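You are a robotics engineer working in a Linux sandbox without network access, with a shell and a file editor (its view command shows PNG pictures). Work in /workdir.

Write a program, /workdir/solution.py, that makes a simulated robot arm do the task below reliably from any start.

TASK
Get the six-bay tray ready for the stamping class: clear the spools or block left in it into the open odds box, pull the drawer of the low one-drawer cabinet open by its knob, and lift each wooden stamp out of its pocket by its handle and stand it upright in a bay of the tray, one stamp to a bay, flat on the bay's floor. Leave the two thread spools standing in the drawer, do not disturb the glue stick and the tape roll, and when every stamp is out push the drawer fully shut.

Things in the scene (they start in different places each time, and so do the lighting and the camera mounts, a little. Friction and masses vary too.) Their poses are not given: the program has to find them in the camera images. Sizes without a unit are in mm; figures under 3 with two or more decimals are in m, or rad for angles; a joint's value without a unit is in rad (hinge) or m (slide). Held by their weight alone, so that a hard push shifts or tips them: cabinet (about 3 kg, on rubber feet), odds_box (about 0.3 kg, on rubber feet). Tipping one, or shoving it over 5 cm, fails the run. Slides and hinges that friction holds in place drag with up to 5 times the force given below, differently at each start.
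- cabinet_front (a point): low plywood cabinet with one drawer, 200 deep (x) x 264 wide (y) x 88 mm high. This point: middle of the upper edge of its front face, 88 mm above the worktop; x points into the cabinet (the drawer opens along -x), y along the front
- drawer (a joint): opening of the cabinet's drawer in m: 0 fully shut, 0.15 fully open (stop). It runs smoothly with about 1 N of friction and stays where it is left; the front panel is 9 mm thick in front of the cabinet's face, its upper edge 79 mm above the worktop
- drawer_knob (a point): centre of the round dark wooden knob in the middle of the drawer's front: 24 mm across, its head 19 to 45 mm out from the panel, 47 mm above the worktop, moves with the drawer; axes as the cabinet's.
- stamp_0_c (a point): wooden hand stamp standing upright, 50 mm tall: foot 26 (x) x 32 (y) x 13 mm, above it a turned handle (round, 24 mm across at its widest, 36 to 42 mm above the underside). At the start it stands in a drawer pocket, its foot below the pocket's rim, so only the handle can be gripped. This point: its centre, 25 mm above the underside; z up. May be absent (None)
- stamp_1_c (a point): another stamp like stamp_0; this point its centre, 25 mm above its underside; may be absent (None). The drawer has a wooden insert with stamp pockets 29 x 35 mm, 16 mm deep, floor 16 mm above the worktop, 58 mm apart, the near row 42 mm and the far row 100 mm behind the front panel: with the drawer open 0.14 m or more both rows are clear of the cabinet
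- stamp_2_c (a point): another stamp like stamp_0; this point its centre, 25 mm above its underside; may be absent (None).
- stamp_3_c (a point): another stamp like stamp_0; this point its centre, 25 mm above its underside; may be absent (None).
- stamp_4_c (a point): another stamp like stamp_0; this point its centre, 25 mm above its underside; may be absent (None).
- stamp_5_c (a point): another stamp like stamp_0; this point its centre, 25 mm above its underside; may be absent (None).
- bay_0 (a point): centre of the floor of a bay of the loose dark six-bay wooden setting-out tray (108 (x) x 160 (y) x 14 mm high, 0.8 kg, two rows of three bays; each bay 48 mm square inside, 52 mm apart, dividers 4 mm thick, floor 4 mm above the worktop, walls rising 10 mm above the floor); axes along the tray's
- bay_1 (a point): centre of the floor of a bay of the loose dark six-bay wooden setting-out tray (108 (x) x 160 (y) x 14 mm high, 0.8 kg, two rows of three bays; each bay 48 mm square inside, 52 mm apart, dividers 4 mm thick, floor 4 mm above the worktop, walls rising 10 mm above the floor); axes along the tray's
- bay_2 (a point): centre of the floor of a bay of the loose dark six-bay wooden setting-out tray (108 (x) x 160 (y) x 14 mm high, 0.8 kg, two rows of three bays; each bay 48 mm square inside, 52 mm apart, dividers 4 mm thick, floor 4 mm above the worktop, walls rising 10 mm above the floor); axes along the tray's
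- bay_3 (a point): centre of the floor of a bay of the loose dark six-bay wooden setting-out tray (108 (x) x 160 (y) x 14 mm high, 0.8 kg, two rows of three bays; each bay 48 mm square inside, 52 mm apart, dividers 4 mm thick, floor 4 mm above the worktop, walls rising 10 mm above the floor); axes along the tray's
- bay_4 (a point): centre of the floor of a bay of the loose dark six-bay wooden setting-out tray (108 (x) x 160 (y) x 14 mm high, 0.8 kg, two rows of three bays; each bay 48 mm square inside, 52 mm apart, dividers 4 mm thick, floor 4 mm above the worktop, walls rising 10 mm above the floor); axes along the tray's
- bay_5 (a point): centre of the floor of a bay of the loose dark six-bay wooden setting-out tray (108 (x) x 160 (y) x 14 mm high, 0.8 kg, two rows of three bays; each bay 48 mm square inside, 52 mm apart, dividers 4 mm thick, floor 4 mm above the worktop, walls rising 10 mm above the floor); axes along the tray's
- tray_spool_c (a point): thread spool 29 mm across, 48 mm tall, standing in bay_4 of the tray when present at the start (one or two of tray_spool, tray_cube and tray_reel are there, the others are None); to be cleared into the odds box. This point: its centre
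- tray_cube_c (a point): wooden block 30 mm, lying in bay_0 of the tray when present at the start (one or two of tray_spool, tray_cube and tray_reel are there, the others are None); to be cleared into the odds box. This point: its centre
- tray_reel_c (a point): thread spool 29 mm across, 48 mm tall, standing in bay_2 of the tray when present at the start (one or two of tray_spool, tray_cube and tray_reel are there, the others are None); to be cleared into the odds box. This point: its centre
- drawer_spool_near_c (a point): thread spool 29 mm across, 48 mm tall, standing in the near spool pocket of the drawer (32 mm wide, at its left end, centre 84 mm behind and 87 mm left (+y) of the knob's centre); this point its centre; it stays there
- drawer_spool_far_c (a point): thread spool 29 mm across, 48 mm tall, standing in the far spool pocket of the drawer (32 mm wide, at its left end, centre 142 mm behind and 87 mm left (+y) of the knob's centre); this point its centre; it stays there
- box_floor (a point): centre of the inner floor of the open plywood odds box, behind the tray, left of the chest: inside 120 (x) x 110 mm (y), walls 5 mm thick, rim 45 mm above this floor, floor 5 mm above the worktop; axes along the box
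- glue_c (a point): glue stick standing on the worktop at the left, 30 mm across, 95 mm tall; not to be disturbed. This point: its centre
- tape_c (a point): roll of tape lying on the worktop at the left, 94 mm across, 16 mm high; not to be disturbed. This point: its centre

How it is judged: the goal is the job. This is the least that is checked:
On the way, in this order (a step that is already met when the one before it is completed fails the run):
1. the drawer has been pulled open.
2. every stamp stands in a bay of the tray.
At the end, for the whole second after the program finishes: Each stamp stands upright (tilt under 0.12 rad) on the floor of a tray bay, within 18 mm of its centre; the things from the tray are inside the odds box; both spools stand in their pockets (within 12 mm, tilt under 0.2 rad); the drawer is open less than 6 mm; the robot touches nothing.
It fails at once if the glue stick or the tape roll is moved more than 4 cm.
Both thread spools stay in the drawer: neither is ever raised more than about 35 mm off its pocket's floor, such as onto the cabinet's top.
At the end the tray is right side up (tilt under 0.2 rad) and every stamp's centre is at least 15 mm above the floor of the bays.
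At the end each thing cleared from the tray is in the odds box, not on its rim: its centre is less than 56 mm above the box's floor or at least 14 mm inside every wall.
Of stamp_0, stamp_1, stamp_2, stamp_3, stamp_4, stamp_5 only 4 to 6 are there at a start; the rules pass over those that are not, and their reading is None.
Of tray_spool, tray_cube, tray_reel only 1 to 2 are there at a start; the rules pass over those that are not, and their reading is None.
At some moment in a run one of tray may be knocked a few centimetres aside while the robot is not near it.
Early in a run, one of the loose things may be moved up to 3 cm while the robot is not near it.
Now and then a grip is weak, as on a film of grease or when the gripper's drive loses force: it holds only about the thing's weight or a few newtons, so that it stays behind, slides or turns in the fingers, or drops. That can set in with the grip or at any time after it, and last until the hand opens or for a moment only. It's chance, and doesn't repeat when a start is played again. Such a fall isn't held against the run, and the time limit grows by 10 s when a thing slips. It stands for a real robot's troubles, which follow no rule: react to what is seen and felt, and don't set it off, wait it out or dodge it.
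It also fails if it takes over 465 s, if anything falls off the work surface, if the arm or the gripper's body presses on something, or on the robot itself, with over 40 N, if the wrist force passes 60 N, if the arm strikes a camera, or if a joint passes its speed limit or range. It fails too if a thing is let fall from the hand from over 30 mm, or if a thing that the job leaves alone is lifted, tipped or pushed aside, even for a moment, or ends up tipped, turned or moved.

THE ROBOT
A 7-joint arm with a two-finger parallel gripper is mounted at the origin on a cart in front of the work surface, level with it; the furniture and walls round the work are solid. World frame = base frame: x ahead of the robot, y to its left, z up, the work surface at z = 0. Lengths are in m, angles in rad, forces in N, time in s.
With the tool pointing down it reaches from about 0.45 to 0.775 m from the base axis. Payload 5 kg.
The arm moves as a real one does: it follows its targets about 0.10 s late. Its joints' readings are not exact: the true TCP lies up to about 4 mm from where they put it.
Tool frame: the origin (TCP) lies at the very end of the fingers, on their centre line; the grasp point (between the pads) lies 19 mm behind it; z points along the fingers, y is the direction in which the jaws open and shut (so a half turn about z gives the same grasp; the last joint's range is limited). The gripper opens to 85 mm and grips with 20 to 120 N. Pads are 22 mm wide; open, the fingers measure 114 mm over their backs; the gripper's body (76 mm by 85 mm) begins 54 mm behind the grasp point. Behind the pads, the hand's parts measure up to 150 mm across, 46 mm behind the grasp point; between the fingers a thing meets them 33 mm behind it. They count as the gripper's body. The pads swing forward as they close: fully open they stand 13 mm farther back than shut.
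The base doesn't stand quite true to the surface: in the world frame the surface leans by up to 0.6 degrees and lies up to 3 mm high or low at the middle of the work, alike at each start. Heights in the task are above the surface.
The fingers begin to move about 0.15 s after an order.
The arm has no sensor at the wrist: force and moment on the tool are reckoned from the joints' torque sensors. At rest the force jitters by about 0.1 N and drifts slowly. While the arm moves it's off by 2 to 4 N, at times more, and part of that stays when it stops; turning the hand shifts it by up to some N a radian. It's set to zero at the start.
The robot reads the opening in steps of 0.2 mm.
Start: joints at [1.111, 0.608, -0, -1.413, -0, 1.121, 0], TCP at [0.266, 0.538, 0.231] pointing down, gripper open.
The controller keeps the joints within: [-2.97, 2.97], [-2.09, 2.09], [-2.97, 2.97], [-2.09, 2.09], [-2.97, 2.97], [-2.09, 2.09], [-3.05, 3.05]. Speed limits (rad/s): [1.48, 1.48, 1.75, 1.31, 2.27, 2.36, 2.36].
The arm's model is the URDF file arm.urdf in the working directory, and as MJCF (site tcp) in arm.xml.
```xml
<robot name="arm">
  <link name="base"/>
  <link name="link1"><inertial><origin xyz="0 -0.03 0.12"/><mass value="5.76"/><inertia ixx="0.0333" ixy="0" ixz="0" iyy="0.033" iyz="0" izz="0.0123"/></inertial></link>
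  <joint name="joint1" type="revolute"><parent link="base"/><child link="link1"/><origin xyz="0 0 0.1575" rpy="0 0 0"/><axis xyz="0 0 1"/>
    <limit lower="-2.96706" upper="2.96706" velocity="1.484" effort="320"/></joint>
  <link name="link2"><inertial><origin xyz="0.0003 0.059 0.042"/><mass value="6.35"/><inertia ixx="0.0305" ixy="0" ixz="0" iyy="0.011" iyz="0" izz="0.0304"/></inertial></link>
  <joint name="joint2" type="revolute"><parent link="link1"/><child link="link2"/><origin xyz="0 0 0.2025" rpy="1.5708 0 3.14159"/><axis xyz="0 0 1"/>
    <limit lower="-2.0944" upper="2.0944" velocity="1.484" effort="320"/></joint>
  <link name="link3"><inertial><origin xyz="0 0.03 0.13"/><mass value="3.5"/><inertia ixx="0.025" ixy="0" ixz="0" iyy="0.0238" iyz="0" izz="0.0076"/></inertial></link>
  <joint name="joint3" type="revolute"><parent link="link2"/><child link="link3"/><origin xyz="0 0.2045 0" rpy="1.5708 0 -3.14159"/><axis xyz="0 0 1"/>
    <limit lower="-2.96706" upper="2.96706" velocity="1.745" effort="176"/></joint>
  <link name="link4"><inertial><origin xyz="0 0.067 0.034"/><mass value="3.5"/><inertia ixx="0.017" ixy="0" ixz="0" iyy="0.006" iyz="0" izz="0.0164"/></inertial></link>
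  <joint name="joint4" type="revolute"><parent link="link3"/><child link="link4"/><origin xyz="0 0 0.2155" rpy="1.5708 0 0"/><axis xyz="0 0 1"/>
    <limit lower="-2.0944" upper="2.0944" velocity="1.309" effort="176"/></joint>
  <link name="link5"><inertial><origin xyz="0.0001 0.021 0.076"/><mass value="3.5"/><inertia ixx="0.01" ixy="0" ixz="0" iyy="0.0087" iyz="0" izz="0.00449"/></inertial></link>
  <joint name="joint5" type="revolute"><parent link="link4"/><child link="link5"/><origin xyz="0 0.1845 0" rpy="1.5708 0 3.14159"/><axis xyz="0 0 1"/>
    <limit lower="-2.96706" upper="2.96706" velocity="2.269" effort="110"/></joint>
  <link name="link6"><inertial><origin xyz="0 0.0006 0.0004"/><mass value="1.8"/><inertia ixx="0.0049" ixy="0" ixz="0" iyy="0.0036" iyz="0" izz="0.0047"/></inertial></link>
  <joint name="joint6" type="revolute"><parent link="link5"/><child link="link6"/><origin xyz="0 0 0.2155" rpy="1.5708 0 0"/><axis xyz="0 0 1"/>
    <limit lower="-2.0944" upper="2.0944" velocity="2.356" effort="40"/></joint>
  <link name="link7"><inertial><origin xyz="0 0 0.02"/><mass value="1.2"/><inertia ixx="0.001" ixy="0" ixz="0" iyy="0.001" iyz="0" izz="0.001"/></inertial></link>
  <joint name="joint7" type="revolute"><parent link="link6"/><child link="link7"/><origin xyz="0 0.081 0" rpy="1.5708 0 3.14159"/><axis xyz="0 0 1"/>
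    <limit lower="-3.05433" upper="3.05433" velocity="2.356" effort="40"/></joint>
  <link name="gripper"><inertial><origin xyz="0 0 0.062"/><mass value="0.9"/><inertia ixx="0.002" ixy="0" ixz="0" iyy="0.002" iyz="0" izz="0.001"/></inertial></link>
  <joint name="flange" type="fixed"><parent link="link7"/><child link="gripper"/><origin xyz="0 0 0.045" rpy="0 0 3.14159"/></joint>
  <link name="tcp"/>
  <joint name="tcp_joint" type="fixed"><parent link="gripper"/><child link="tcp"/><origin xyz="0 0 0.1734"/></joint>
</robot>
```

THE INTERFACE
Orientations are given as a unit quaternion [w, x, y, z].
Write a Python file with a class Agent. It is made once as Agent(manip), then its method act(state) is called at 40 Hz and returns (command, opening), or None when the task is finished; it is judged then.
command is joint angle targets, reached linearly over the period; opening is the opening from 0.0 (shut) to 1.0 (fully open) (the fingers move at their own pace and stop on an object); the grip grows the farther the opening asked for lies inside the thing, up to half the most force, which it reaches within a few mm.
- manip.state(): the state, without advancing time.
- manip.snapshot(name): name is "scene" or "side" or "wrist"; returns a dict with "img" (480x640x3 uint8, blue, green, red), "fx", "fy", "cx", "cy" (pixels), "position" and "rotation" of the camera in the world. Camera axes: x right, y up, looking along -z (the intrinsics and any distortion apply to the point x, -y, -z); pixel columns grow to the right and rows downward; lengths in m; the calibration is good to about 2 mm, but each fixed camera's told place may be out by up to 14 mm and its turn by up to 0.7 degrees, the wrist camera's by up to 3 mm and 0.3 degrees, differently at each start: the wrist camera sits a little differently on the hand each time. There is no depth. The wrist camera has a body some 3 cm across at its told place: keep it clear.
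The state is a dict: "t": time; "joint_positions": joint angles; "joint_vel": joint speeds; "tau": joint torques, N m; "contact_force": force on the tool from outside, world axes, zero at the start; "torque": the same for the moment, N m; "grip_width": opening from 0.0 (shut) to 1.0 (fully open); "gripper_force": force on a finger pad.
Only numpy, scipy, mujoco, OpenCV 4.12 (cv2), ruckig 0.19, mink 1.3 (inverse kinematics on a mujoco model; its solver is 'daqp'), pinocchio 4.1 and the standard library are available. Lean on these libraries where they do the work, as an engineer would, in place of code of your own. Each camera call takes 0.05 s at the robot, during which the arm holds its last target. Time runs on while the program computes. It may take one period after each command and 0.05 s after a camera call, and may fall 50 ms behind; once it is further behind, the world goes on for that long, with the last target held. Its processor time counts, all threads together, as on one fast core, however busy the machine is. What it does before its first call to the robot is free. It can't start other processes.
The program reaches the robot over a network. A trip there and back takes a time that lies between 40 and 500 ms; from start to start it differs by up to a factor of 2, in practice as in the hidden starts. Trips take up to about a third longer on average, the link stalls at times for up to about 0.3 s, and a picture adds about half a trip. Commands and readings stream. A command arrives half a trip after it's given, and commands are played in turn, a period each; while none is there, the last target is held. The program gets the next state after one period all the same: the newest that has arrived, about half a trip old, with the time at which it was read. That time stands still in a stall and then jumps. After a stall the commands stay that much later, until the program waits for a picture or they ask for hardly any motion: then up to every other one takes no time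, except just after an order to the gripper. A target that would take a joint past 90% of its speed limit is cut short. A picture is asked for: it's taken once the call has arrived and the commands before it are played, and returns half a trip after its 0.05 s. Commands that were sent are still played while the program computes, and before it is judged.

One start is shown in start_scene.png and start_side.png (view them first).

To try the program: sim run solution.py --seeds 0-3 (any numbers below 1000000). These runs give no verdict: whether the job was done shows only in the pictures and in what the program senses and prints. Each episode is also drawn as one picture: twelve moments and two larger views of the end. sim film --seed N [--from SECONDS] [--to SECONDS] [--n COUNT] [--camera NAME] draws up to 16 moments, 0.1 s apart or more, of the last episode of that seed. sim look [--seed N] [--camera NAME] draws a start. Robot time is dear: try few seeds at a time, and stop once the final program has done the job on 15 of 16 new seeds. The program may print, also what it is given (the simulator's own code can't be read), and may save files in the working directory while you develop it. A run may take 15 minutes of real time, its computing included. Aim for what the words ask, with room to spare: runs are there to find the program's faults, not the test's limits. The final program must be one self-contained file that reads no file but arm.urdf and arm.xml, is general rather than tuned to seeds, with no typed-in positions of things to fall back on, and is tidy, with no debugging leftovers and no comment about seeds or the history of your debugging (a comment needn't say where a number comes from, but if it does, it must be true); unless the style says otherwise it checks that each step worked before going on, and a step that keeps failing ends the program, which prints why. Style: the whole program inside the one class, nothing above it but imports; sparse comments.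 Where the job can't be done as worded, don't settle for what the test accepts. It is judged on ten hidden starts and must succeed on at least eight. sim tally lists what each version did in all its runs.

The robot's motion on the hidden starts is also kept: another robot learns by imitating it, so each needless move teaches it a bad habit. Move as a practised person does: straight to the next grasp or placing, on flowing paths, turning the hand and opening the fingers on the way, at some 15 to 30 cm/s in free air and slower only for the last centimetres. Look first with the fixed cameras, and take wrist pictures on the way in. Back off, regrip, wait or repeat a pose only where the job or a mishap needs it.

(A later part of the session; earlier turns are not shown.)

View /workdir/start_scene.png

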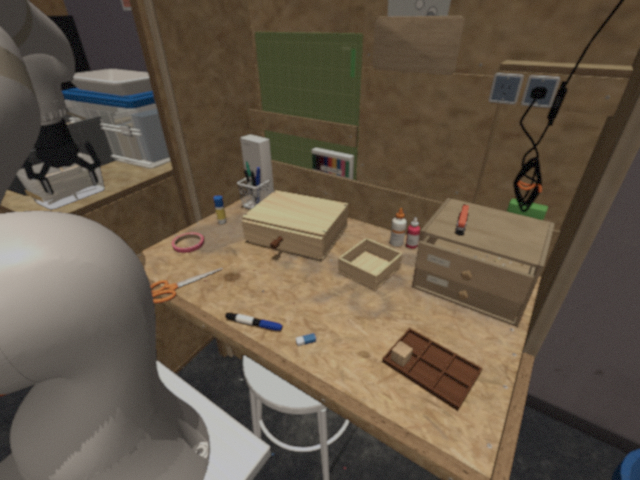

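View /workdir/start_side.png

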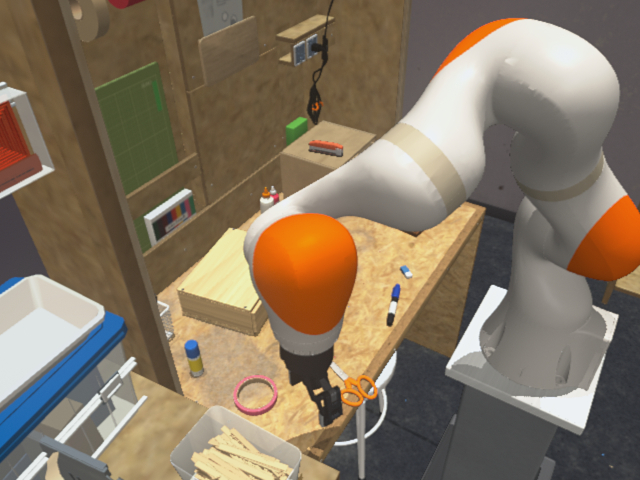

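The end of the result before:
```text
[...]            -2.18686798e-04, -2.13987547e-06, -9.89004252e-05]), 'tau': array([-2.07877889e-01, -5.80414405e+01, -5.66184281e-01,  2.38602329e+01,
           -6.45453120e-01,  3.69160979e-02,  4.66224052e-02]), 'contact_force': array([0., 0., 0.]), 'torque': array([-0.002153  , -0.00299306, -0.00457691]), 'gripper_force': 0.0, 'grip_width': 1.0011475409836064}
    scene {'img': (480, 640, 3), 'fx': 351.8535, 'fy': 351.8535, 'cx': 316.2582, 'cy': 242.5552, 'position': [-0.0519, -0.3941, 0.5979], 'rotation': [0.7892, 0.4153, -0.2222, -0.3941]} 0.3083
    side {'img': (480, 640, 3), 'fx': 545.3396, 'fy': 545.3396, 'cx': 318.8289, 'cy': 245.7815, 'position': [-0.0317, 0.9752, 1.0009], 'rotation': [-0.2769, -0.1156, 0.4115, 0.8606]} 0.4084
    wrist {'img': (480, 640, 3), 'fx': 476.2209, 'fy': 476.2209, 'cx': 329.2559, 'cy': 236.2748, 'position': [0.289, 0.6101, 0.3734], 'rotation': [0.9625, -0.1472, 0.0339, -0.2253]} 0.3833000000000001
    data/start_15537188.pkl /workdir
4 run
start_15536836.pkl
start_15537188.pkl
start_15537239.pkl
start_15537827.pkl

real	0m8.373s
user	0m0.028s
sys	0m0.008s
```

```bash
cd /workdir; mv data/start_15537239.pkl data/s0.pkl; mv data/start_15537827.pkl data/s1.pkl; mv data/start_15536836.pkl data/s2.pkl; mv data/start_15537188.pkl data/s3.pkl
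cat > dev/u.py <<'E'
import numpy as np, cv2, pickle, mujoco
from scipy.spatial.transform import Rotation as Rot
np.set_printoptions(precision=4,suppress=True,linewidth=160)
def RR(s): return Rot.from_quat(s['rotation'],scalar_first=True).as_matrix()@np.diag([1,-1,-1])
def proj(s,P):
    c=(np.asarray(P)-s['position'])@RR(s)
    return np.stack([s['fx']*c[...,0]/c[...,2]+s['cx'],s['fy']*c[...,1]/c[...,2]+s['cy']],-1)
def back(s,u,v,z):
    d=RR(s)@np.array([(u-s['cx'])/s['fx'],(v-s['cy'])/s['fy'],1]); p=np.array(s['position'])
    return p+d*(z-p[2])/d[2]
def ortho(s,z,x0=.2,x1=1.0,y0=-.55,y1=.65,res=.001,grid=True):
    xs=np.arange(x1,x0,-res); ys=np.arange(y1,y0,-res)
    X,Y=np.meshgrid(xs,ys,indexing='ij')
    uv=proj(s,np.stack([X,Y,0*X+z],-1)).astype(np.float32)
    im=cv2.remap(s['img'],uv[...,0],uv[...,1],cv2.INTER_CUBIC)
    if grid:
      for x in np.arange(.2,1.01,.1):
        for y in np.arange(-.5,.61,.1):
            p=(int((y1-y)/res),int((x1-x)/res)); cv2.circle(im,p,2,(255,0,0),-1); cv2.putText(im,'%.1f,%.1f'%(x,y),p,0,.35,(255,255,255))
    return im
M=mujoco.MjModel.from_xml_path('/workdir/arm.xml'); D=mujoco.MjData(M)
def fk(q):
    D.qpos[:]=q; mujoco.mj_kinematics(M,D); return D.site_xpos[0].copy(), D.site_xmat[0].reshape(3,3).copy()
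E
cat > /tmp/a.py <<'E'
import sys; sys.path.insert(0,'dev')
from u import *
ims=[]
for i in range(4):
    d=pickle.load(open(f'data/s{i}.pkl','rb'))
    if i==0:
        cv2.imwrite('pics/o.png',ortho(d['scene'],0))
        p,R=fk(d['state']['joint_positions']); print(p,R); w=d['wrist']
        print(R.T@(w['position']-p), R.T@RR(w))
    ims.append(cv2.resize(d['scene']['img'][160:430,150:530],None,fx=2.2,fy=2.2,interpolation=cv2.INTER_CUBIC))
cv2.imwrite('pics/m.png',np.vstack([np.hstack(ims[:2]),np.hstack(ims[2:])]))
E
python /tmp/a.py
```

View /workdir/pics/o.png

View /workdir/pics/m.png

```text
[0.2663 0.5377 0.2313] [[ 0.4438  0.8961 -0.    ]
 [ 0.8961 -0.4438  0.    ]
 [ 0.     -0.     -1.    ]]
[ 0.075  -0.0117 -0.1421] [[ 0.0001 -0.9544 -0.2987]
 [ 1.     -0.0002  0.001 ]
 [-0.001  -0.2987  0.9544]]
```

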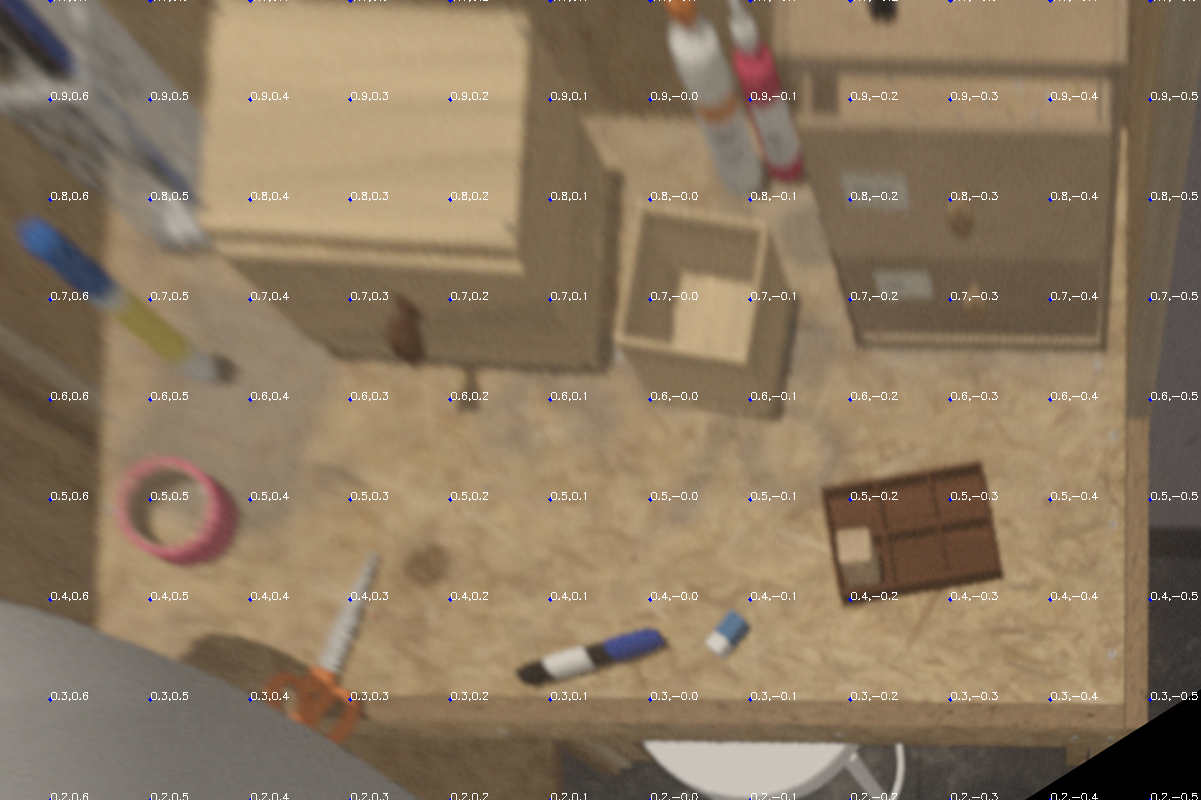

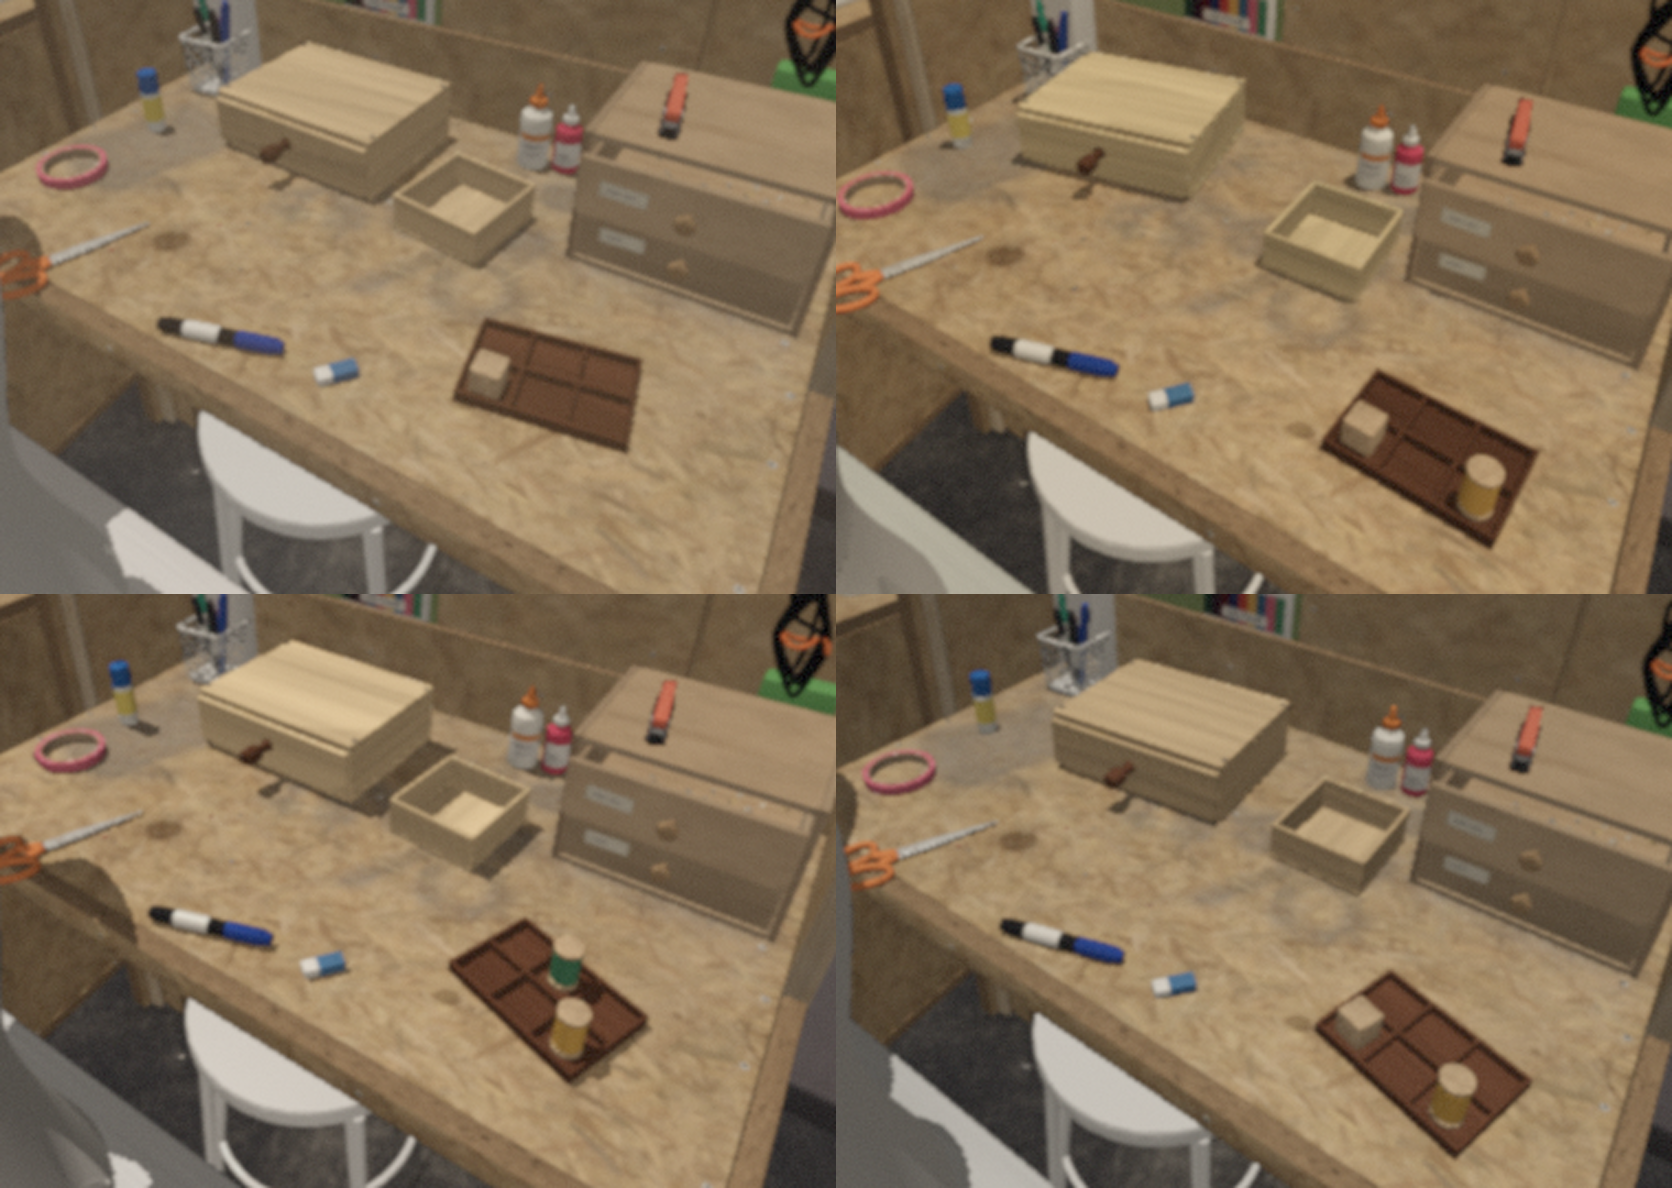

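```bash
cd /workdir; cat > dev/base.py <<'E'
import numpy as np, pickle, time, os, mujoco, mink, cv2
from scipy.spatial.transform import Rotation as Rot, Slerp
class Agent:
    def __init__(s, m):
        s.m=m; s.M=mujoco.MjModel.from_xml_path('arm.xml'); s.c=mink.Configuration(s.M)
        s.task=mink.FrameTask('tcp','site',1,.3); s.post=mink.PostureTask(s.M,[0,0,.02,0,0,0,0]); s.post.set_target(np.zeros(7))
        s.g=None; s.op=1.; s.log=[]; s.pics={}
    def act(s, st):
        s.st=st; s.log.append(st)
        if s.g is None:
            s.c.update(st['joint_positions']); T=s.c.get_transform_frame_to_world('tcp','site'); s.p=T.translation(); s.R=T.rotation().as_matrix(); s.g=s.run()
        try: next(s.g)
        except StopIteration:
            pickle.dump((s.pics,s.log),open('data/%s.pkl'%s.name,'wb')); return None
        return s.c.q.copy(), s.op
    def down(s,yaw,pitch=0): return (Rot.from_euler('ZY',[yaw,pitch])).as_matrix()@np.diag([1.,-1,-1])
    def go(s,p,R=None,v=.15):
        p=np.array(p,float); R=s.R if R is None else R
        sl=Slerp([0,1],Rot.from_matrix([s.R,R])); T=max(np.linalg.norm(p-s.p)/v,Rot.from_matrix(R@s.R.T).magnitude()/.7,.5); n=int(T*40); p0=s.p
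        for i in range(1,n+1):
            u=i/n; u=u**3*(10-15*u+6*u*u); s.p=p0+(p-p0)*u; s.R=sl(min(u,1)).as_matrix()
            s.task.set_target(mink.SE3.from_rotation_and_translation(mink.SO3.from_matrix(s.R),s.p))
            for k in range(3): s.c.integrate_inplace(mink.solve_ik(s.c,[s.task,s.post],1.,'daqp',1e-6),1.)
            yield
    def wait(s,t):
        for i in range(int(t*40)): yield
    def pic(s,k,cam='wrist'):
        yield from s.wait(.3)
        d=s.m.snapshot(cam); d['st']=s.m.state(); d['p']=s.p; d['R']=s.R; s.pics[k]=d
E
(cat dev/base.py; cat <<'E'
    name='e1'
    def run(s):
        yield from s.pic('start')
        yield from s.go([.52,.18,.22],s.down(0)); yield from s.pic('cab')
        yield from s.go([.55,.18,.12],s.down(0)); yield from s.pic('cab2')
        s.op=.5
        yield from s.go([.60,.18,.11],s.down(0)); yield from s.pic('cab3')
        yield from s.go([.62,-.07,.15],s.down(0)); yield from s.pic('box')
        s.op=.28
        yield from s.go([.46,-.26,.16],s.down(0)); yield from s.pic('tray')
        s.op=0
        yield from s.go([.45,-.24,.08],s.down(0)); yield from s.pic('tray2')
        yield from s.pic('sc','scene');yield from s.pic('si','side')
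E
) > dev/e1.py; sim run dev/e1.py --seeds 0
cat > dev/show.py <<'E'
import sys; sys.path.insert(0,'dev')
from u import *
P,L=pickle.load(open(f'data/{sys.argv[1]}.pkl','rb'))
ks=sys.argv[2:] or list(P)
ims=[cv2.putText(P[k]['img'].copy(),k,(5,20),0,.7,(0,0,255),2) for k in ks]
while len(ims)%3: ims.append(0*ims[0])
cv2.imwrite('pics/m.png',np.vstack([np.hstack(ims[i:i+3]) for i in range(0,len(ims),3)]))
E
python dev/show.py e1
```

View /workdir/pics/m.png

```text
seed 0: ran (16.88 s)
  peaks (forces smoothed over 0.04 s; joint_speed as a share of its limit): {'wrist_N': 3.41, 'joint_speed': 0.44}
seed 0 drawn, picture: /workdir/pics/film_5_0.png
1 run
```

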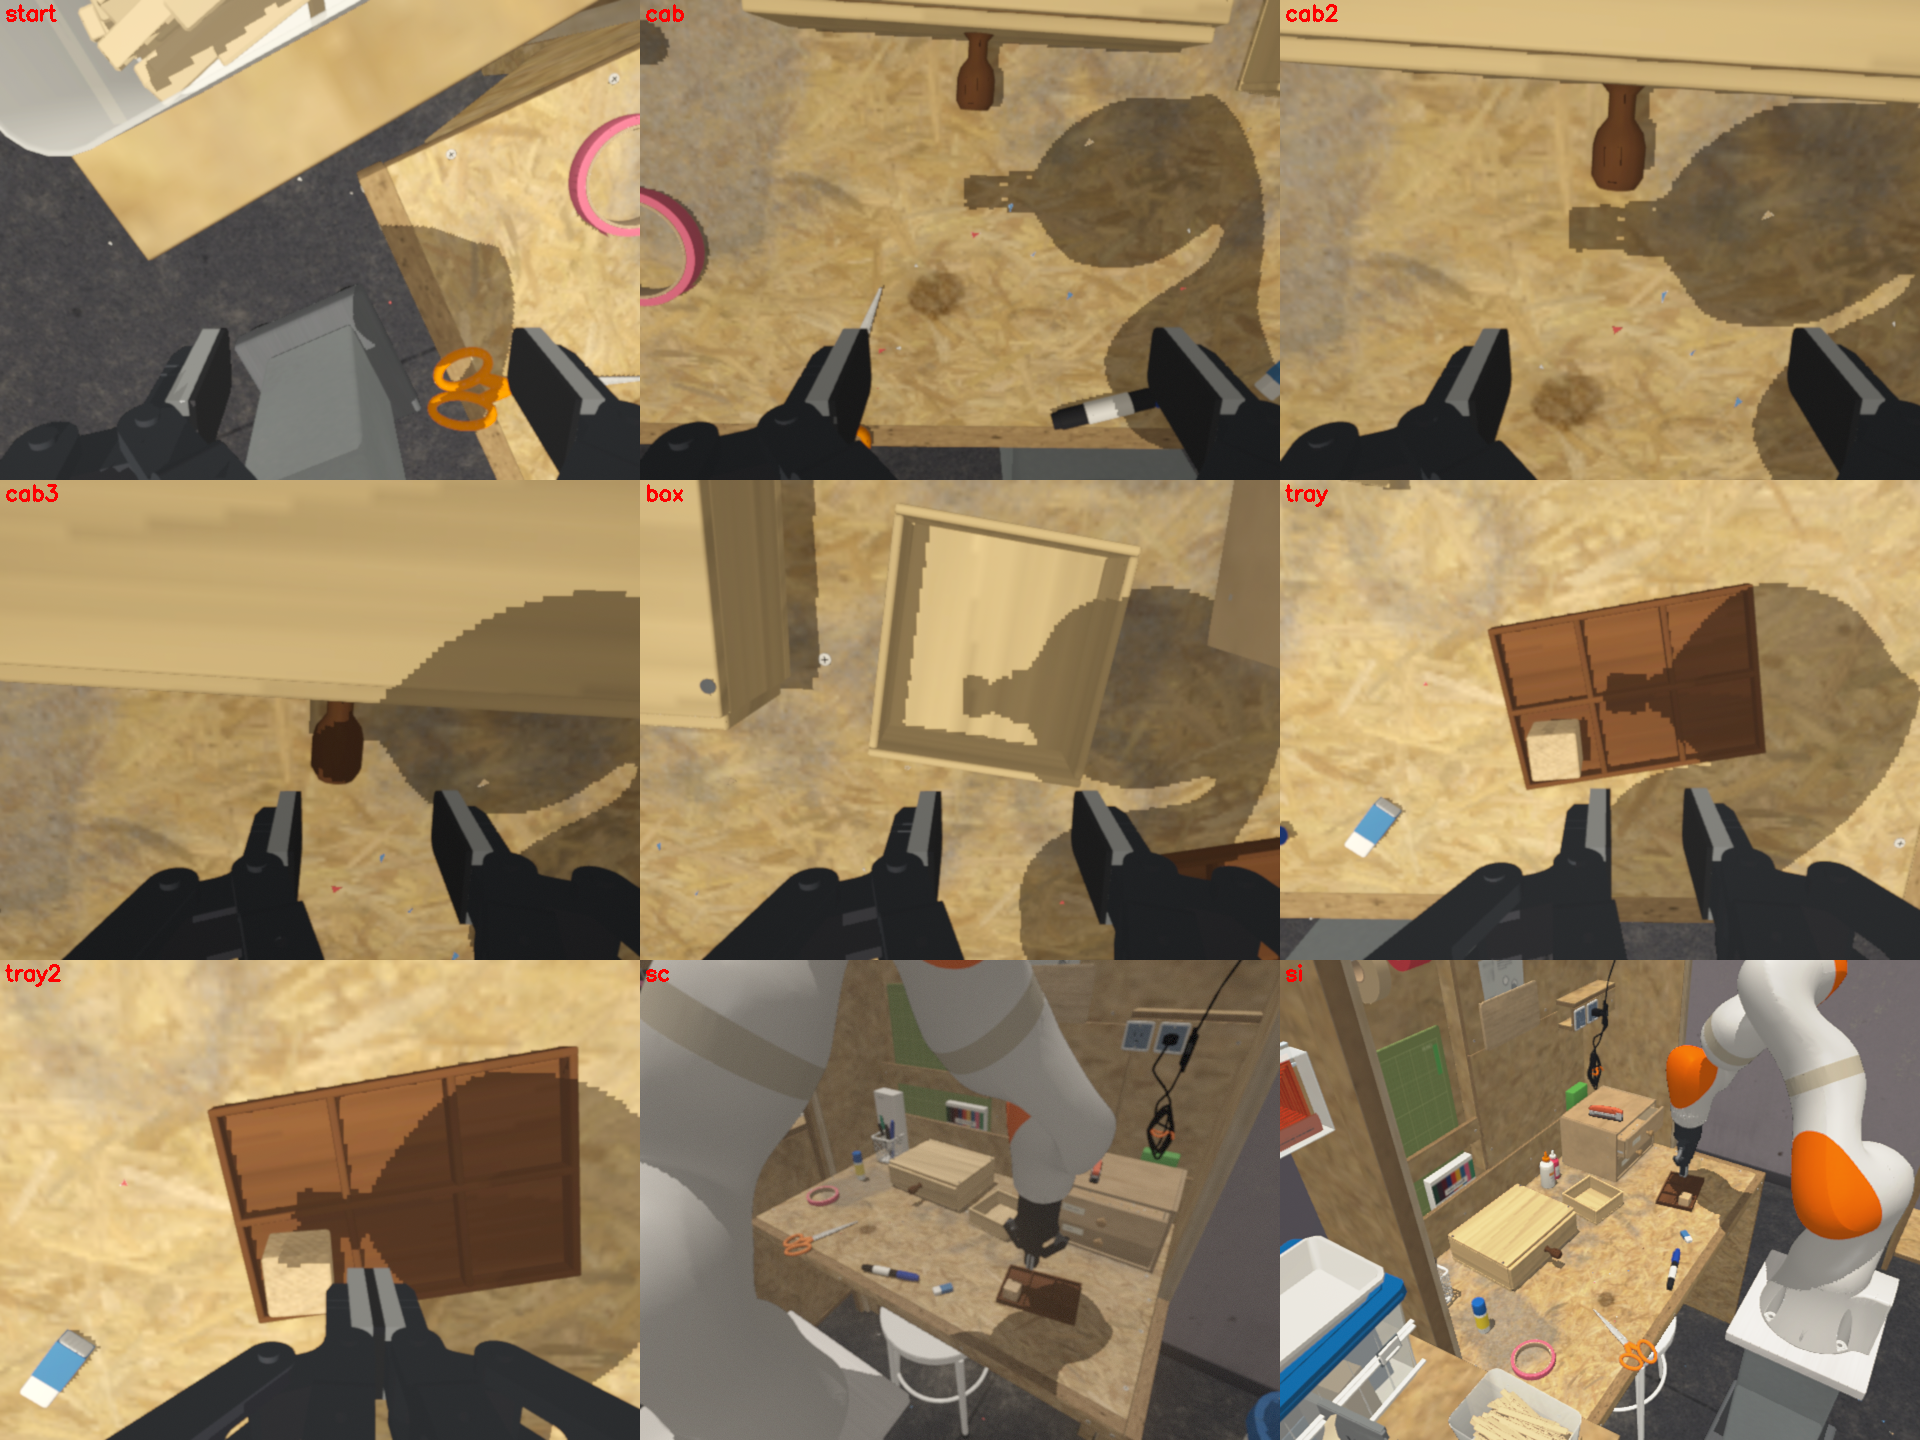

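```bash
cd /workdir; cat > /tmp/a.py <<'E'
import sys; sys.path.insert(0,'dev')
from u import *
P,L=pickle.load(open('data/e1.pkl','rb'))
print(back(P['cab'],336,88,.047),back(P['cab2'],339,160,.047),back(P['cab3'],337,272,.047))
for k,pts in (('cab2',[(0,62),(639,102)]),('cab3',[(0,200),(639,237)])):
    a,b=[back(P[k],*p,.079) for p in pts]; print(a,b,np.arctan2(-(a-b)[0],(a-b)[1]))
for k,pts in (('tray',[(209,149),(472,103),(486,271),(246,309)]),('tray2',[(208,149),(578,86),(581,315),(259,362)])):
    print([back(P[k],*p,.014) for p in pts])
for k in P:
    w=P[k]; p,R=fk(w['st']['joint_positions']); print(k,R.T@(w['position']-p),p-w['p'],w['st']['grip_width'],w['st']['contact_force'],w['st']['gripper_force'])
E
python /tmp/a.py
```

```text
[0.5945 0.1871 0.047 ] [0.5937 0.1871 0.047 ] [0.5935 0.1879 0.047 ]
[0.6336 0.3105 0.079 ] [0.6197 0.0768 0.079 ] -0.05938184855489921
[0.6349 0.3139 0.079 ] [0.6205 0.0734 0.079 ] -0.060091660456641494
[array([ 0.4997, -0.1765,  0.014 ]), array([ 0.5262, -0.3318,  0.014 ]), array([ 0.4212, -0.3503,  0.014 ]), array([ 0.3941, -0.1932,  0.014 ])]
[array([ 0.4994, -0.176 ,  0.014 ]), array([ 0.5255, -0.3322,  0.014 ]), array([ 0.42  , -0.3501,  0.014 ]), array([ 0.3941, -0.1934,  0.014 ])]
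start [ 0.075  -0.0117 -0.1421] [-0.  0.  0.] 1.0011475409836064 [-0.0531 -0.177  -0.0149] 0.0
cab [ 0.075  -0.0117 -0.1421] [ 0. -0. -0.] 1.0011475409836064 [ 3.3658 -2.6002 -0.3082] 0.0
cab2 [ 0.075  -0.0117 -0.1421] [ 0. -0. -0.] 1.0011475409836064 [ 4.1733 -4.6407  0.3196] 0.0
cab3 [ 0.075  -0.0117 -0.1421] [-0.  0. -0.] 0.5005737704918032 [ 2.6266 -3.7781 -0.4622] 0.0
box [ 0.075  -0.0117 -0.1421] [ 0. -0. -0.] 0.5005737704918032 [ 4.9669 -3.318  -1.2774] 0.0
tray [ 0.075  -0.0117 -0.1421] [ 0.  0. -0.] 0.27950819672131144 [ 6.9138 -3.4772 -1.3036] 0.0
tray2 [ 0.075  -0.0117 -0.1421] [-0.  0. -0.] 0.0 [ 3.176  -5.1777  0.9612] 0.0
sc [-0.5069  0.1738 -0.5124] [0. 0. 0.] 0.0 [ 3.0921 -5.1787  1.0546] 0.0
si [-0.4812 -1.21   -0.9021] [-0.  0. -0.] 0.0 [ 2.9846 -5.2456  0.9772] 0.0
```

```bash
cd /workdir; (cat dev/base.py; cat <<'E'
    name='e2'
    def run(s):
        k=np.array([.595,.1872,0]); a=-.06; ex=np.array([np.cos(a),np.sin(a),0]); ey=np.array([-np.sin(a),np.cos(a),0]); z=np.array([0,0,1.])
        yield from s.go([.52,.18,.2],s.down(a))
        s.op=.6
        yield from s.go(k+.1*z); yield from s.pic('k0')
        yield from s.go(k+.032*z,v=.05); yield from s.pic('k1')
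        s.op=.2; yield from s.wait(1); yield from s.pic('k2')
        yield from s.go(k+.032*z-.146*ex,v=.06); yield from s.pic('k3')
        s.op=.5; yield from s.wait(.6)
        k=k-.146*ex
        yield from s.go(k+.11*z); yield from s.pic('d0')
        yield from s.go(k+.13*z+.08*ex); yield from s.pic('d1')
        yield from s.go(k+.10*z+.11*ex-.03*ey); yield from s.pic('d2')
        yield from s.go(k+.12*z+.11*ex,s.down(a+1.57)); yield from s.pic('d3')
        yield from s.go(k+.12*z+.11*ex-.05*ey,s.down(a,.5)); yield from s.pic('d4')
        yield from s.go(k+.12*z+.11*ex-.11*ey,s.down(a-1.57)); yield from s.pic('d5')
        yield from s.go([.45,-.24,.12],s.down(0))
        yield from s.pic('sc','scene');yield from s.pic('si','side')
E
) > dev/e2.py; sim run dev/e2.py --seeds 0; python dev/show.py e2
```

View /workdir/pics/m.png

```text
seed 0: ran (31.62 s)
  peaks (forces smoothed over 0.04 s; joint_speed as a share of its limit): {'wrist_N': 14.14, 'joint_speed': 0.77}
seed 0 drawn, picture: /workdir/pics/film_6_0.png
1 run
```

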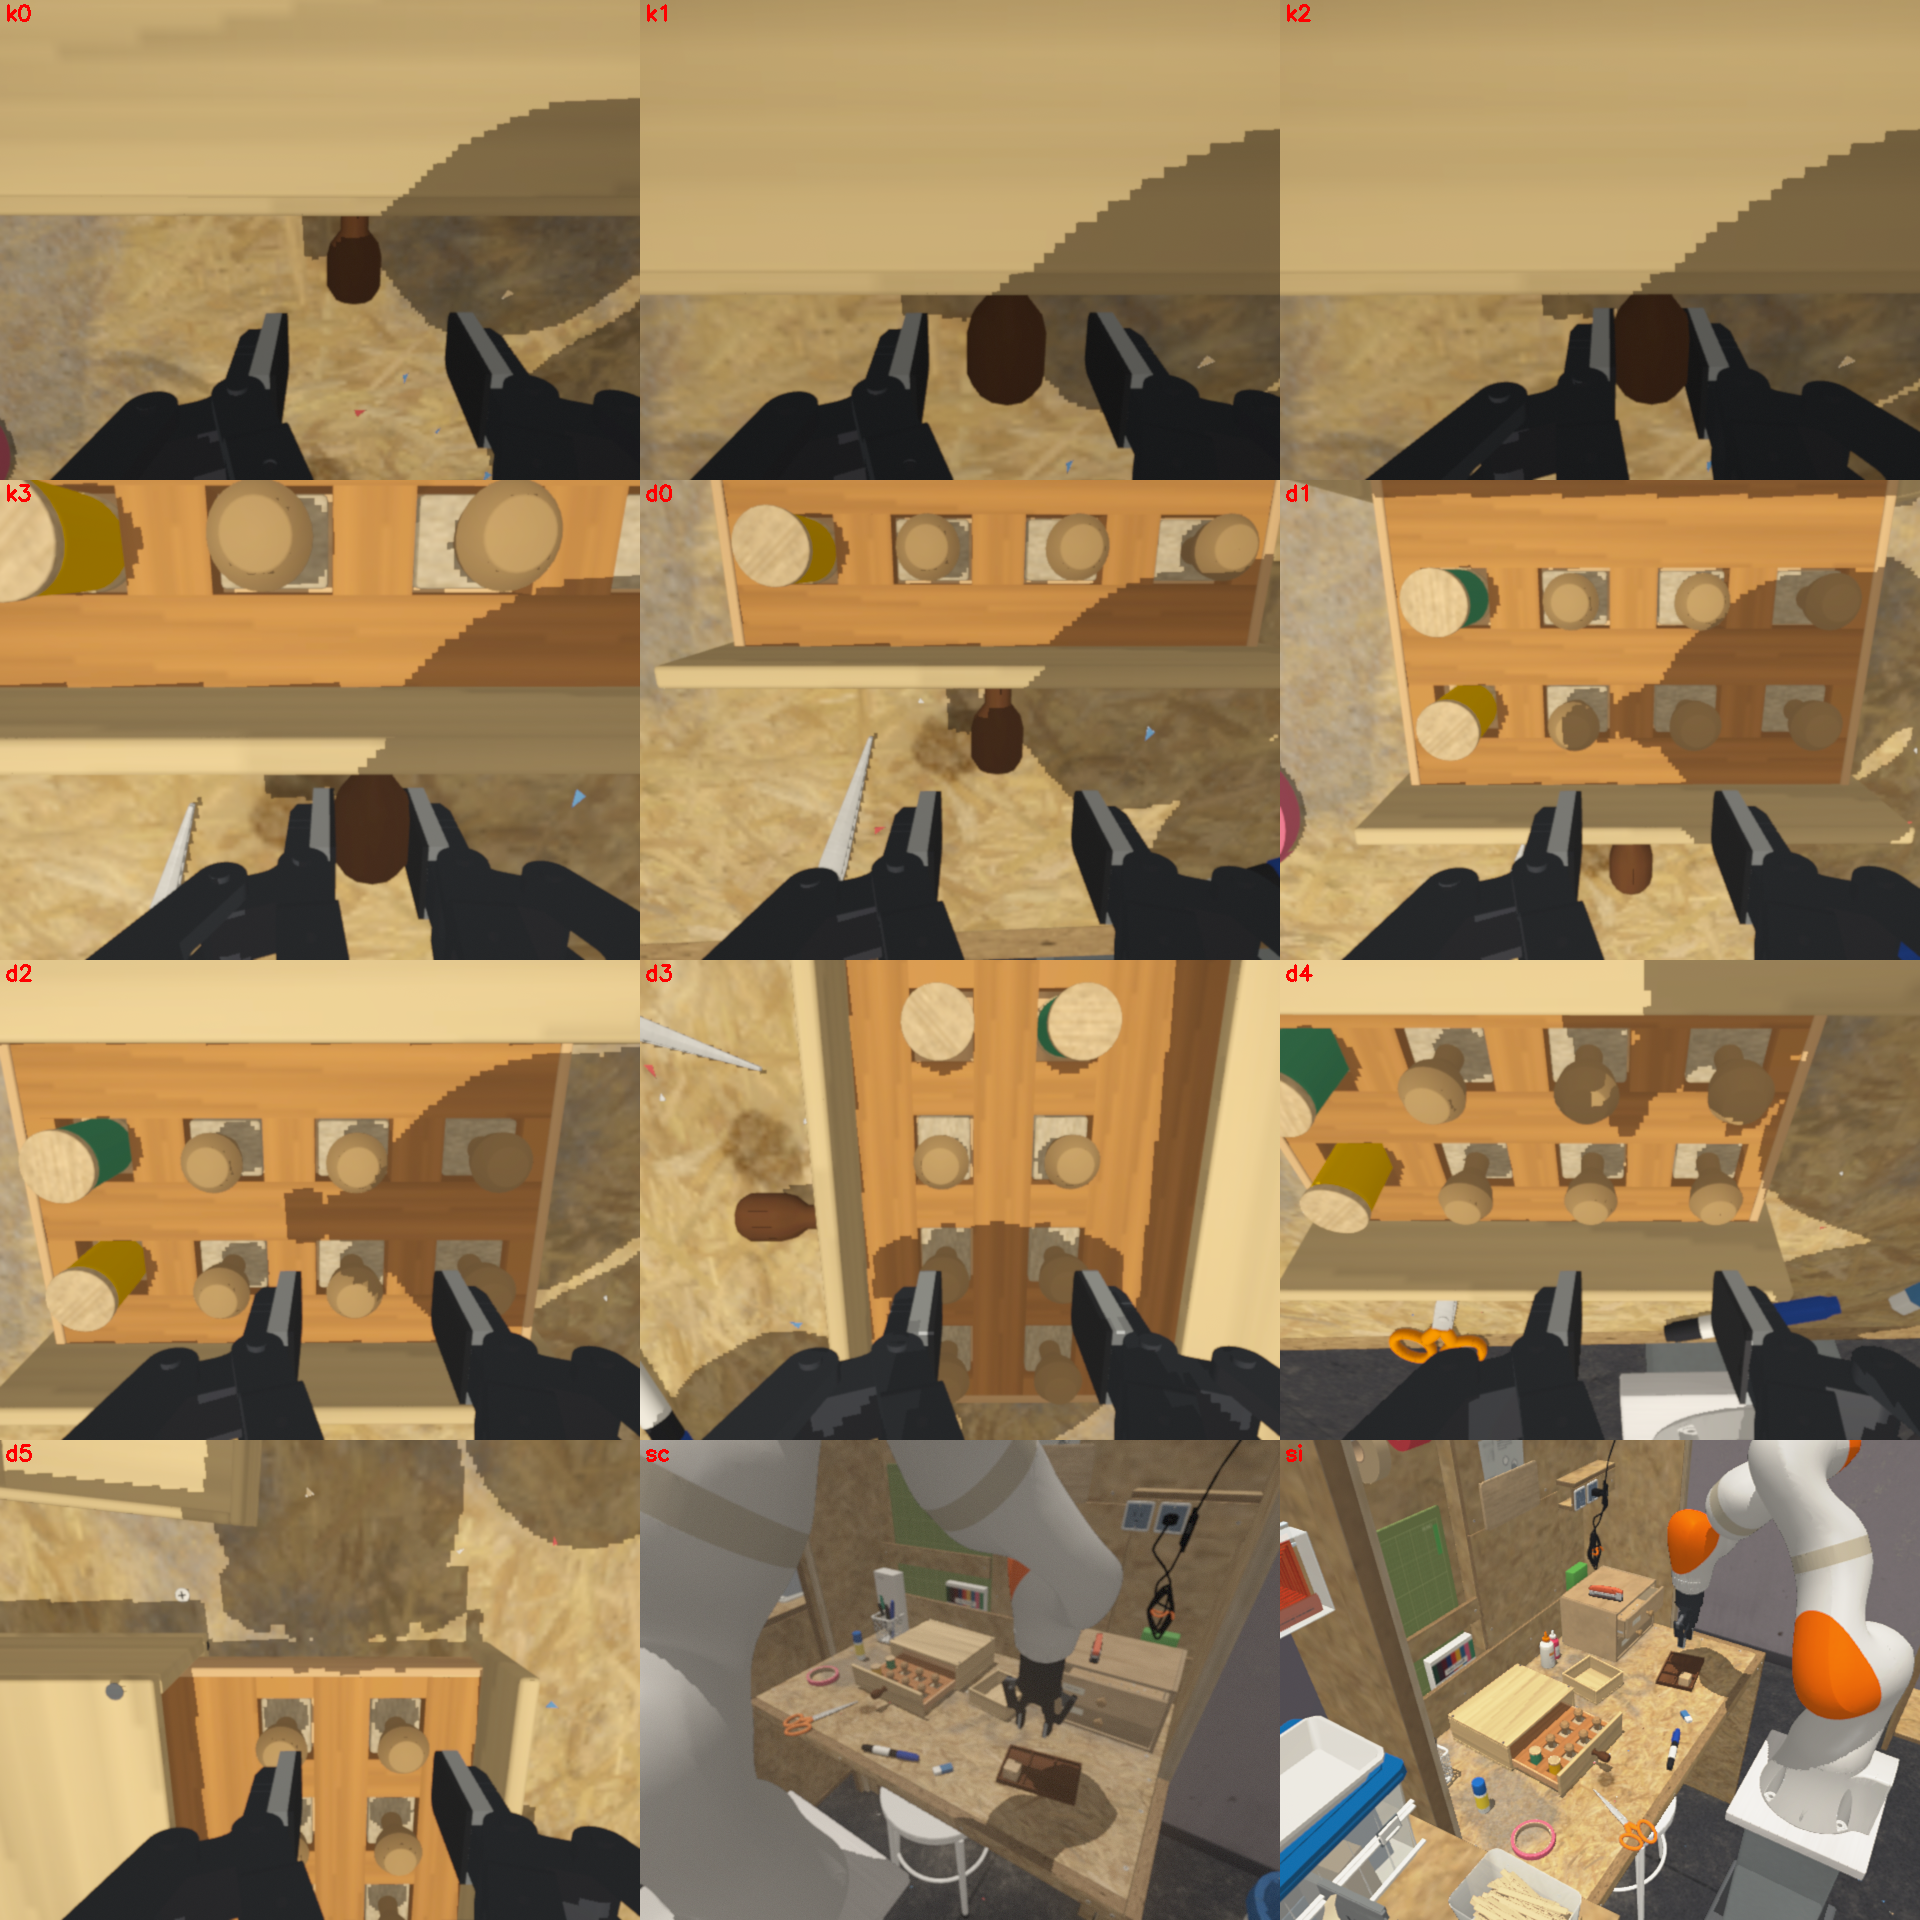

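```bash
cd /workdir; cat > /tmp/a.py <<'E'
import sys; sys.path.insert(0,'dev')
from u import *
P,L=pickle.load(open('data/e2.pkl','rb'))
t0=P['k1']['st']['t']; t1=P['k3']['st']['t']+1
for s in L[::2]:
    if t0<s['t']<t1: print('%.2f'%s['t'],fk(s['joint_positions'])[0],np.round(s['contact_force'],1),'%.1f %.1f'%(s['grip_width']*85,s['gripper_force']))
for p in [(289,123),(425,123),(293,251),(418,250)]: print(back(P['d1'],*p,.066))
for p in [(300,203),(436,203)]: print(back(P['d3'],*p,.066))
print(back(P['d5'],405,315,.066),back(P['d5'],400,419,.066))
E
python /tmp/a.py
```

```text
6.72 [0.595  0.1872 0.032 ] [ 5.3 -4.4 -0. ] 51.0 0.0
6.76 [0.595  0.1872 0.032 ] [ 5.3 -4.3  0. ] 51.0 0.0
6.81 [0.595  0.1872 0.032 ] [ 5.4 -4.4 -0. ] 51.0 0.0
6.86 [0.595  0.1872 0.032 ] [ 5.2 -4.3 -0.1] 51.0 0.0
6.92 [0.595  0.1872 0.032 ] [ 5.3 -4.2 -0.1] 51.0 0.0
6.97 [0.595  0.1872 0.032 ] [ 5.3 -4.3 -0. ] 51.0 0.0
6.99 [0.595  0.1872 0.032 ] [ 5.4 -4.3 -0. ] 51.0 0.0
7.02 [0.595  0.1872 0.032 ] [ 5.3 -4.3 -0.1] 51.0 0.0
7.07 [0.595  0.1872 0.032 ] [ 5.3 -4.3 -0. ] 51.0 0.0
7.12 [0.595  0.1872 0.032 ] [ 5.3 -4.3 -0. ] 51.0 0.0
7.23 [0.595  0.1872 0.032 ] [ 5.3 -4.2 -0.1] 37.8 0.0
7.28 [0.595  0.1872 0.032 ] [ 5.4 -4.2 -0.1] 30.5 0.0
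7.33 [0.5951 0.1875 0.0321] [4.4 1.9 7.7] 23.1 17.4
7.38 [0.5951 0.1874 0.0322] [ 2.3 -2.9  8.6] 21.6 58.3
7.41 [0.5951 0.1874 0.0323] [ 2.6 -3.2  8. ] 21.6 58.3
7.46 [0.5951 0.1874 0.0323] [ 2.6 -3.3  7.9] 21.6 58.3
7.54 [0.5951 0.1874 0.0323] [ 2.7 -3.1  7.9] 21.6 58.3
7.59 [0.5951 0.1874 0.0323] [ 2.7 -3.2  7.9] 21.6 58.3
7.63 [0.5951 0.1874 0.0323] [ 2.7 -3.3  7.9] 21.6 58.3
7.68 [0.5951 0.1874 0.0323] [ 2.7 -3.2  7.9] 21.6 58.3
7.73 [0.5951 0.1874 0.0323] [ 2.8 -3.2  7.9] 21.6 58.3
7.77 [0.5951 0.1874 0.0323] [ 2.8 -3.2  7.9] 21.6 58.3
7.82 [0.5951 0.1874 0.0323] [ 2.7 -3.2  7.9] 21.6 58.3
7.87 [0.5951 0.1874 0.0323] [ 2.7 -3.2  7.9] 21.6 58.3
7.92 [0.5951 0.1874 0.0323] [ 2.7 -3.2  7.9] 21.6 58.3
7.97 [0.5951 0.1874 0.0323] [ 2.7 -3.2  7.9] 21.6 58.3
8.58 [0.5951 0.1874 0.0323] [ 2.7 -3.2  8. ] 21.6 58.3
8.63 [0.5951 0.1874 0.0323] [ 2.7 -3.3  7.9] 21.6 58.3
8.68 [0.5951 0.1874 0.0323] [ 2.6 -3.2  8. ] 21.6 58.3
8.73 [0.5951 0.1874 0.0323] [ 2.7 -3.3  8.1] 21.6 58.3
8.79 [0.595  0.1874 0.0323] [ 2.6 -3.2  8. ] 21.6 58.3
8.84 [0.595  0.1874 0.0323] [ 2.6 -3.2  8.1] 21.6 58.3
8.89 [0.5951 0.1874 0.0323] [ 2.6 -3.2  8.1] 21.6 58.3
8.94 [0.595  0.1874 0.0323] [ 2.9 -3.3  7.9] 21.6 58.3
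8.99 [0.595  0.1875 0.0323] [ 4.  -3.2  7.4] 21.6 58.3
9.03 [0.595  0.1875 0.0323] [ 5.  -3.2  6.4] 21.6 58.4
9.03 [0.595  0.1875 0.0323] [ 5.  -3.2  6.4] 21.6 58.4
9.07 [0.5949 0.1875 0.0323] [ 7.7 -3.   4.7] 21.6 58.4
9.12 [0.5947 0.1875 0.0323] [ 7.6 -2.7  4.6] 21.6 58.5
9.22 [0.5932 0.1876 0.0323] [ 7.7 -3.2  5. ] 21.6 58.4
9.28 [0.5921 0.1876 0.0323] [ 8.3 -3.1  5.3] 21.6 58.5
9.34 [0.59   0.1877 0.0323] [ 9.8 -3.2  4.6] 21.6 58.5
9.39 [0.5881 0.1878 0.0323] [ 9.3 -3.3  3.8] 21.6 58.5
9.44 [0.5859 0.1879 0.0323] [ 8.3 -3.9  4.1] 21.6 58.5
9.45 [0.5854 0.188  0.0323] [ 8.6 -4.3  4.2] 21.6 58.5
9.53 [0.5809 0.1882 0.0323] [ 9.9 -5.4  4.4] 21.6 58.6
9.57 [0.5785 0.1883 0.0323] [ 8.5 -5.2  4.9] 21.6 58.6
9.62 [0.5751 0.1885 0.0323] [ 9.  -5.7  5. ] 21.6 58.6
9.67 [0.5722 0.1886 0.0323] [ 7.  -7.7  6.2] 21.6 58.6
9.71 [0.5698 0.1888 0.0323] [ 8.2 -7.6  5.3] 21.6 58.7
9.76 [0.567  0.1889 0.0323] [10.2 -7.4  4.8] 21.6 58.6
9.81 [0.5632 0.1891 0.0323] [10.2 -7.9  6.4] 21.6 58.7
9.86 [0.5588 0.1893 0.0323] [ 9.1 -7.4  6.9] 21.6 58.7
9.91 [0.554  0.1896 0.0323] [ 9.  -8.8  8.1] 21.6 58.8
9.93 [0.5524 0.1896 0.0323] [ 9.2 -9.3  8.2] 21.6 58.8
9.97 [0.5472 0.1899 0.0323] [  8.3 -10.7   7.3] 21.6 58.8
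10.03 [0.5419 0.1902 0.0323] [ 7.7 -9.6  6.2] 21.6 58.9
10.12 [0.531  0.1907 0.0323] [10.  -9.9  8.2] 21.6 58.9
10.20 [0.5225 0.1912 0.0322] [  8.  -13.1   7.2] 21.6 59.0
10.25 [0.5169 0.1915 0.0322] [  8.7 -13.5   8.4] 21.6 59.0
10.30 [0.5114 0.1918 0.0322] [  7.9 -14.1   9.5] 21.6 59.1
10.33 [0.5079 0.1919 0.0322] [  8.5 -14.1   9.4] 21.6 59.1
10.38 [0.5029 0.1922 0.0322] [  8.1 -14.5   8.9] 21.6 59.1
10.44 [0.4969 0.1925 0.0322] [  8.3 -13.5   8.8] 21.6 59.1
10.49 [0.4918 0.1929 0.0322] [  8.1 -13.2   8.9] 21.6 59.1
10.54 [0.4869 0.1932 0.0322] [  7.7 -13.9   9.4] 21.6 59.1
10.59 [0.4822 0.1935 0.0322] [  8.5 -13.4   9.6] 21.6 59.1
10.64 [0.4778 0.1938 0.0322] [  8.9 -14.5   9.4] 21.6 59.1
10.68 [0.4744 0.194  0.0322] [  8.8 -13.5   9.3] 21.6 59.1
10.73 [0.4705 0.1942 0.0322] [  7.5 -13.1   9.5] 21.6 59.1
10.78 [0.4669 0.1945 0.0322] [  7.5 -13.2   9.4] 21.6 59.1
10.84 [0.4632 0.1946 0.0322] [  7.7 -13.3   9.3] 21.6 59.0
10.89 [0.4604 0.1948 0.0322] [  7.7 -12.4   8.5] 21.6 59.0
10.94 [0.4579 0.195  0.0322] [  7.6 -12.5   6.8] 21.6 59.0
10.99 [0.4558 0.1951 0.0322] [  8.5 -12.7   6.5] 21.6 59.0
11.04 [0.4541 0.1952 0.0321] [  8.  -13.3   6.6] 21.6 58.9
11.09 [0.4527 0.1953 0.0321] [  7.4 -13.4   6.4] 21.6 58.9
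11.14 [0.4516 0.1954 0.0321] [  6.9 -13.7   6.6] 21.6 58.9
11.19 [0.4508 0.1954 0.0321] [  7.1 -13.5   5.8] 21.6 58.9
11.22 [0.4504 0.1955 0.0322] [  7.2 -13.4   5.9] 21.6 58.9
11.82 [0.4495 0.1955 0.0321] [  6.9 -13.2   5.7] 21.6 58.9
11.85 [0.4495 0.1955 0.0321] [  6.8 -13.2   5.7] 21.6 58.9
11.90 [0.4495 0.1955 0.0321] [  6.9 -13.2   5.6] 21.6 58.9
12.01 [0.4495 0.1955 0.0321] [  6.9 -13.3   5.6] 21.6 58.9
12.06 [0.4495 0.1955 0.0321] [  6.9 -13.2   5.6] 21.6 58.9
12.08 [0.4495 0.1955 0.0321] [  6.8 -13.2   5.7] 21.6 58.9
12.13 [0.4495 0.1955 0.0321] [  6.8 -13.2   5.6] 21.6 58.9
12.18 [0.4495 0.1955 0.0321] [  6.8 -13.2   5.6] 21.6 58.9
12.23 [0.4495 0.1955 0.0321] [  6.8 -13.2   5.6] 21.6 58.9
12.28 [0.4495 0.1955 0.0321] [  6.8 -13.2   5.6] 21.6 58.9
12.35 [0.4494 0.1958 0.0321] [ 4.6 -4.7 -1. ] 30.0 0.0
12.40 [0.4493 0.1959 0.032 ] [ 4.6 -5.1 -0.9] 37.4 0.0
12.45 [0.4493 0.1959 0.032 ] [ 4.8 -5.2 -1.1] 42.3 0.0
12.50 [0.4493 0.1959 0.032 ] [ 4.9 -5.2 -1. ] 42.5 0.0
12.55 [0.4493 0.196  0.032 ] [ 4.9 -5.2 -1. ] 42.5 0.0
12.61 [0.4493 0.196  0.032 ] [ 4.9 -5.2 -1.1] 42.5 0.0
12.66 [0.4493 0.196  0.032 ] [ 5.  -5.1 -1. ] 42.5 0.0
12.71 [0.4493 0.196  0.032 ] [ 4.9 -5.1 -1. ] 42.5 0.0
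12.77 [0.4493 0.196  0.032 ] [ 4.9 -5.2 -1.1] 42.5 0.0
[0.5913 0.216  0.066 ]
[0.5878 0.1587 0.066 ]
[0.5342 0.219  0.066 ]
[0.5312 0.1619 0.066 ]
[0.537  0.2191 0.066 ]
[0.5943 0.2156 0.066 ]
[0.531  0.1048 0.066 ] [0.5341 0.1611 0.066 ]
```

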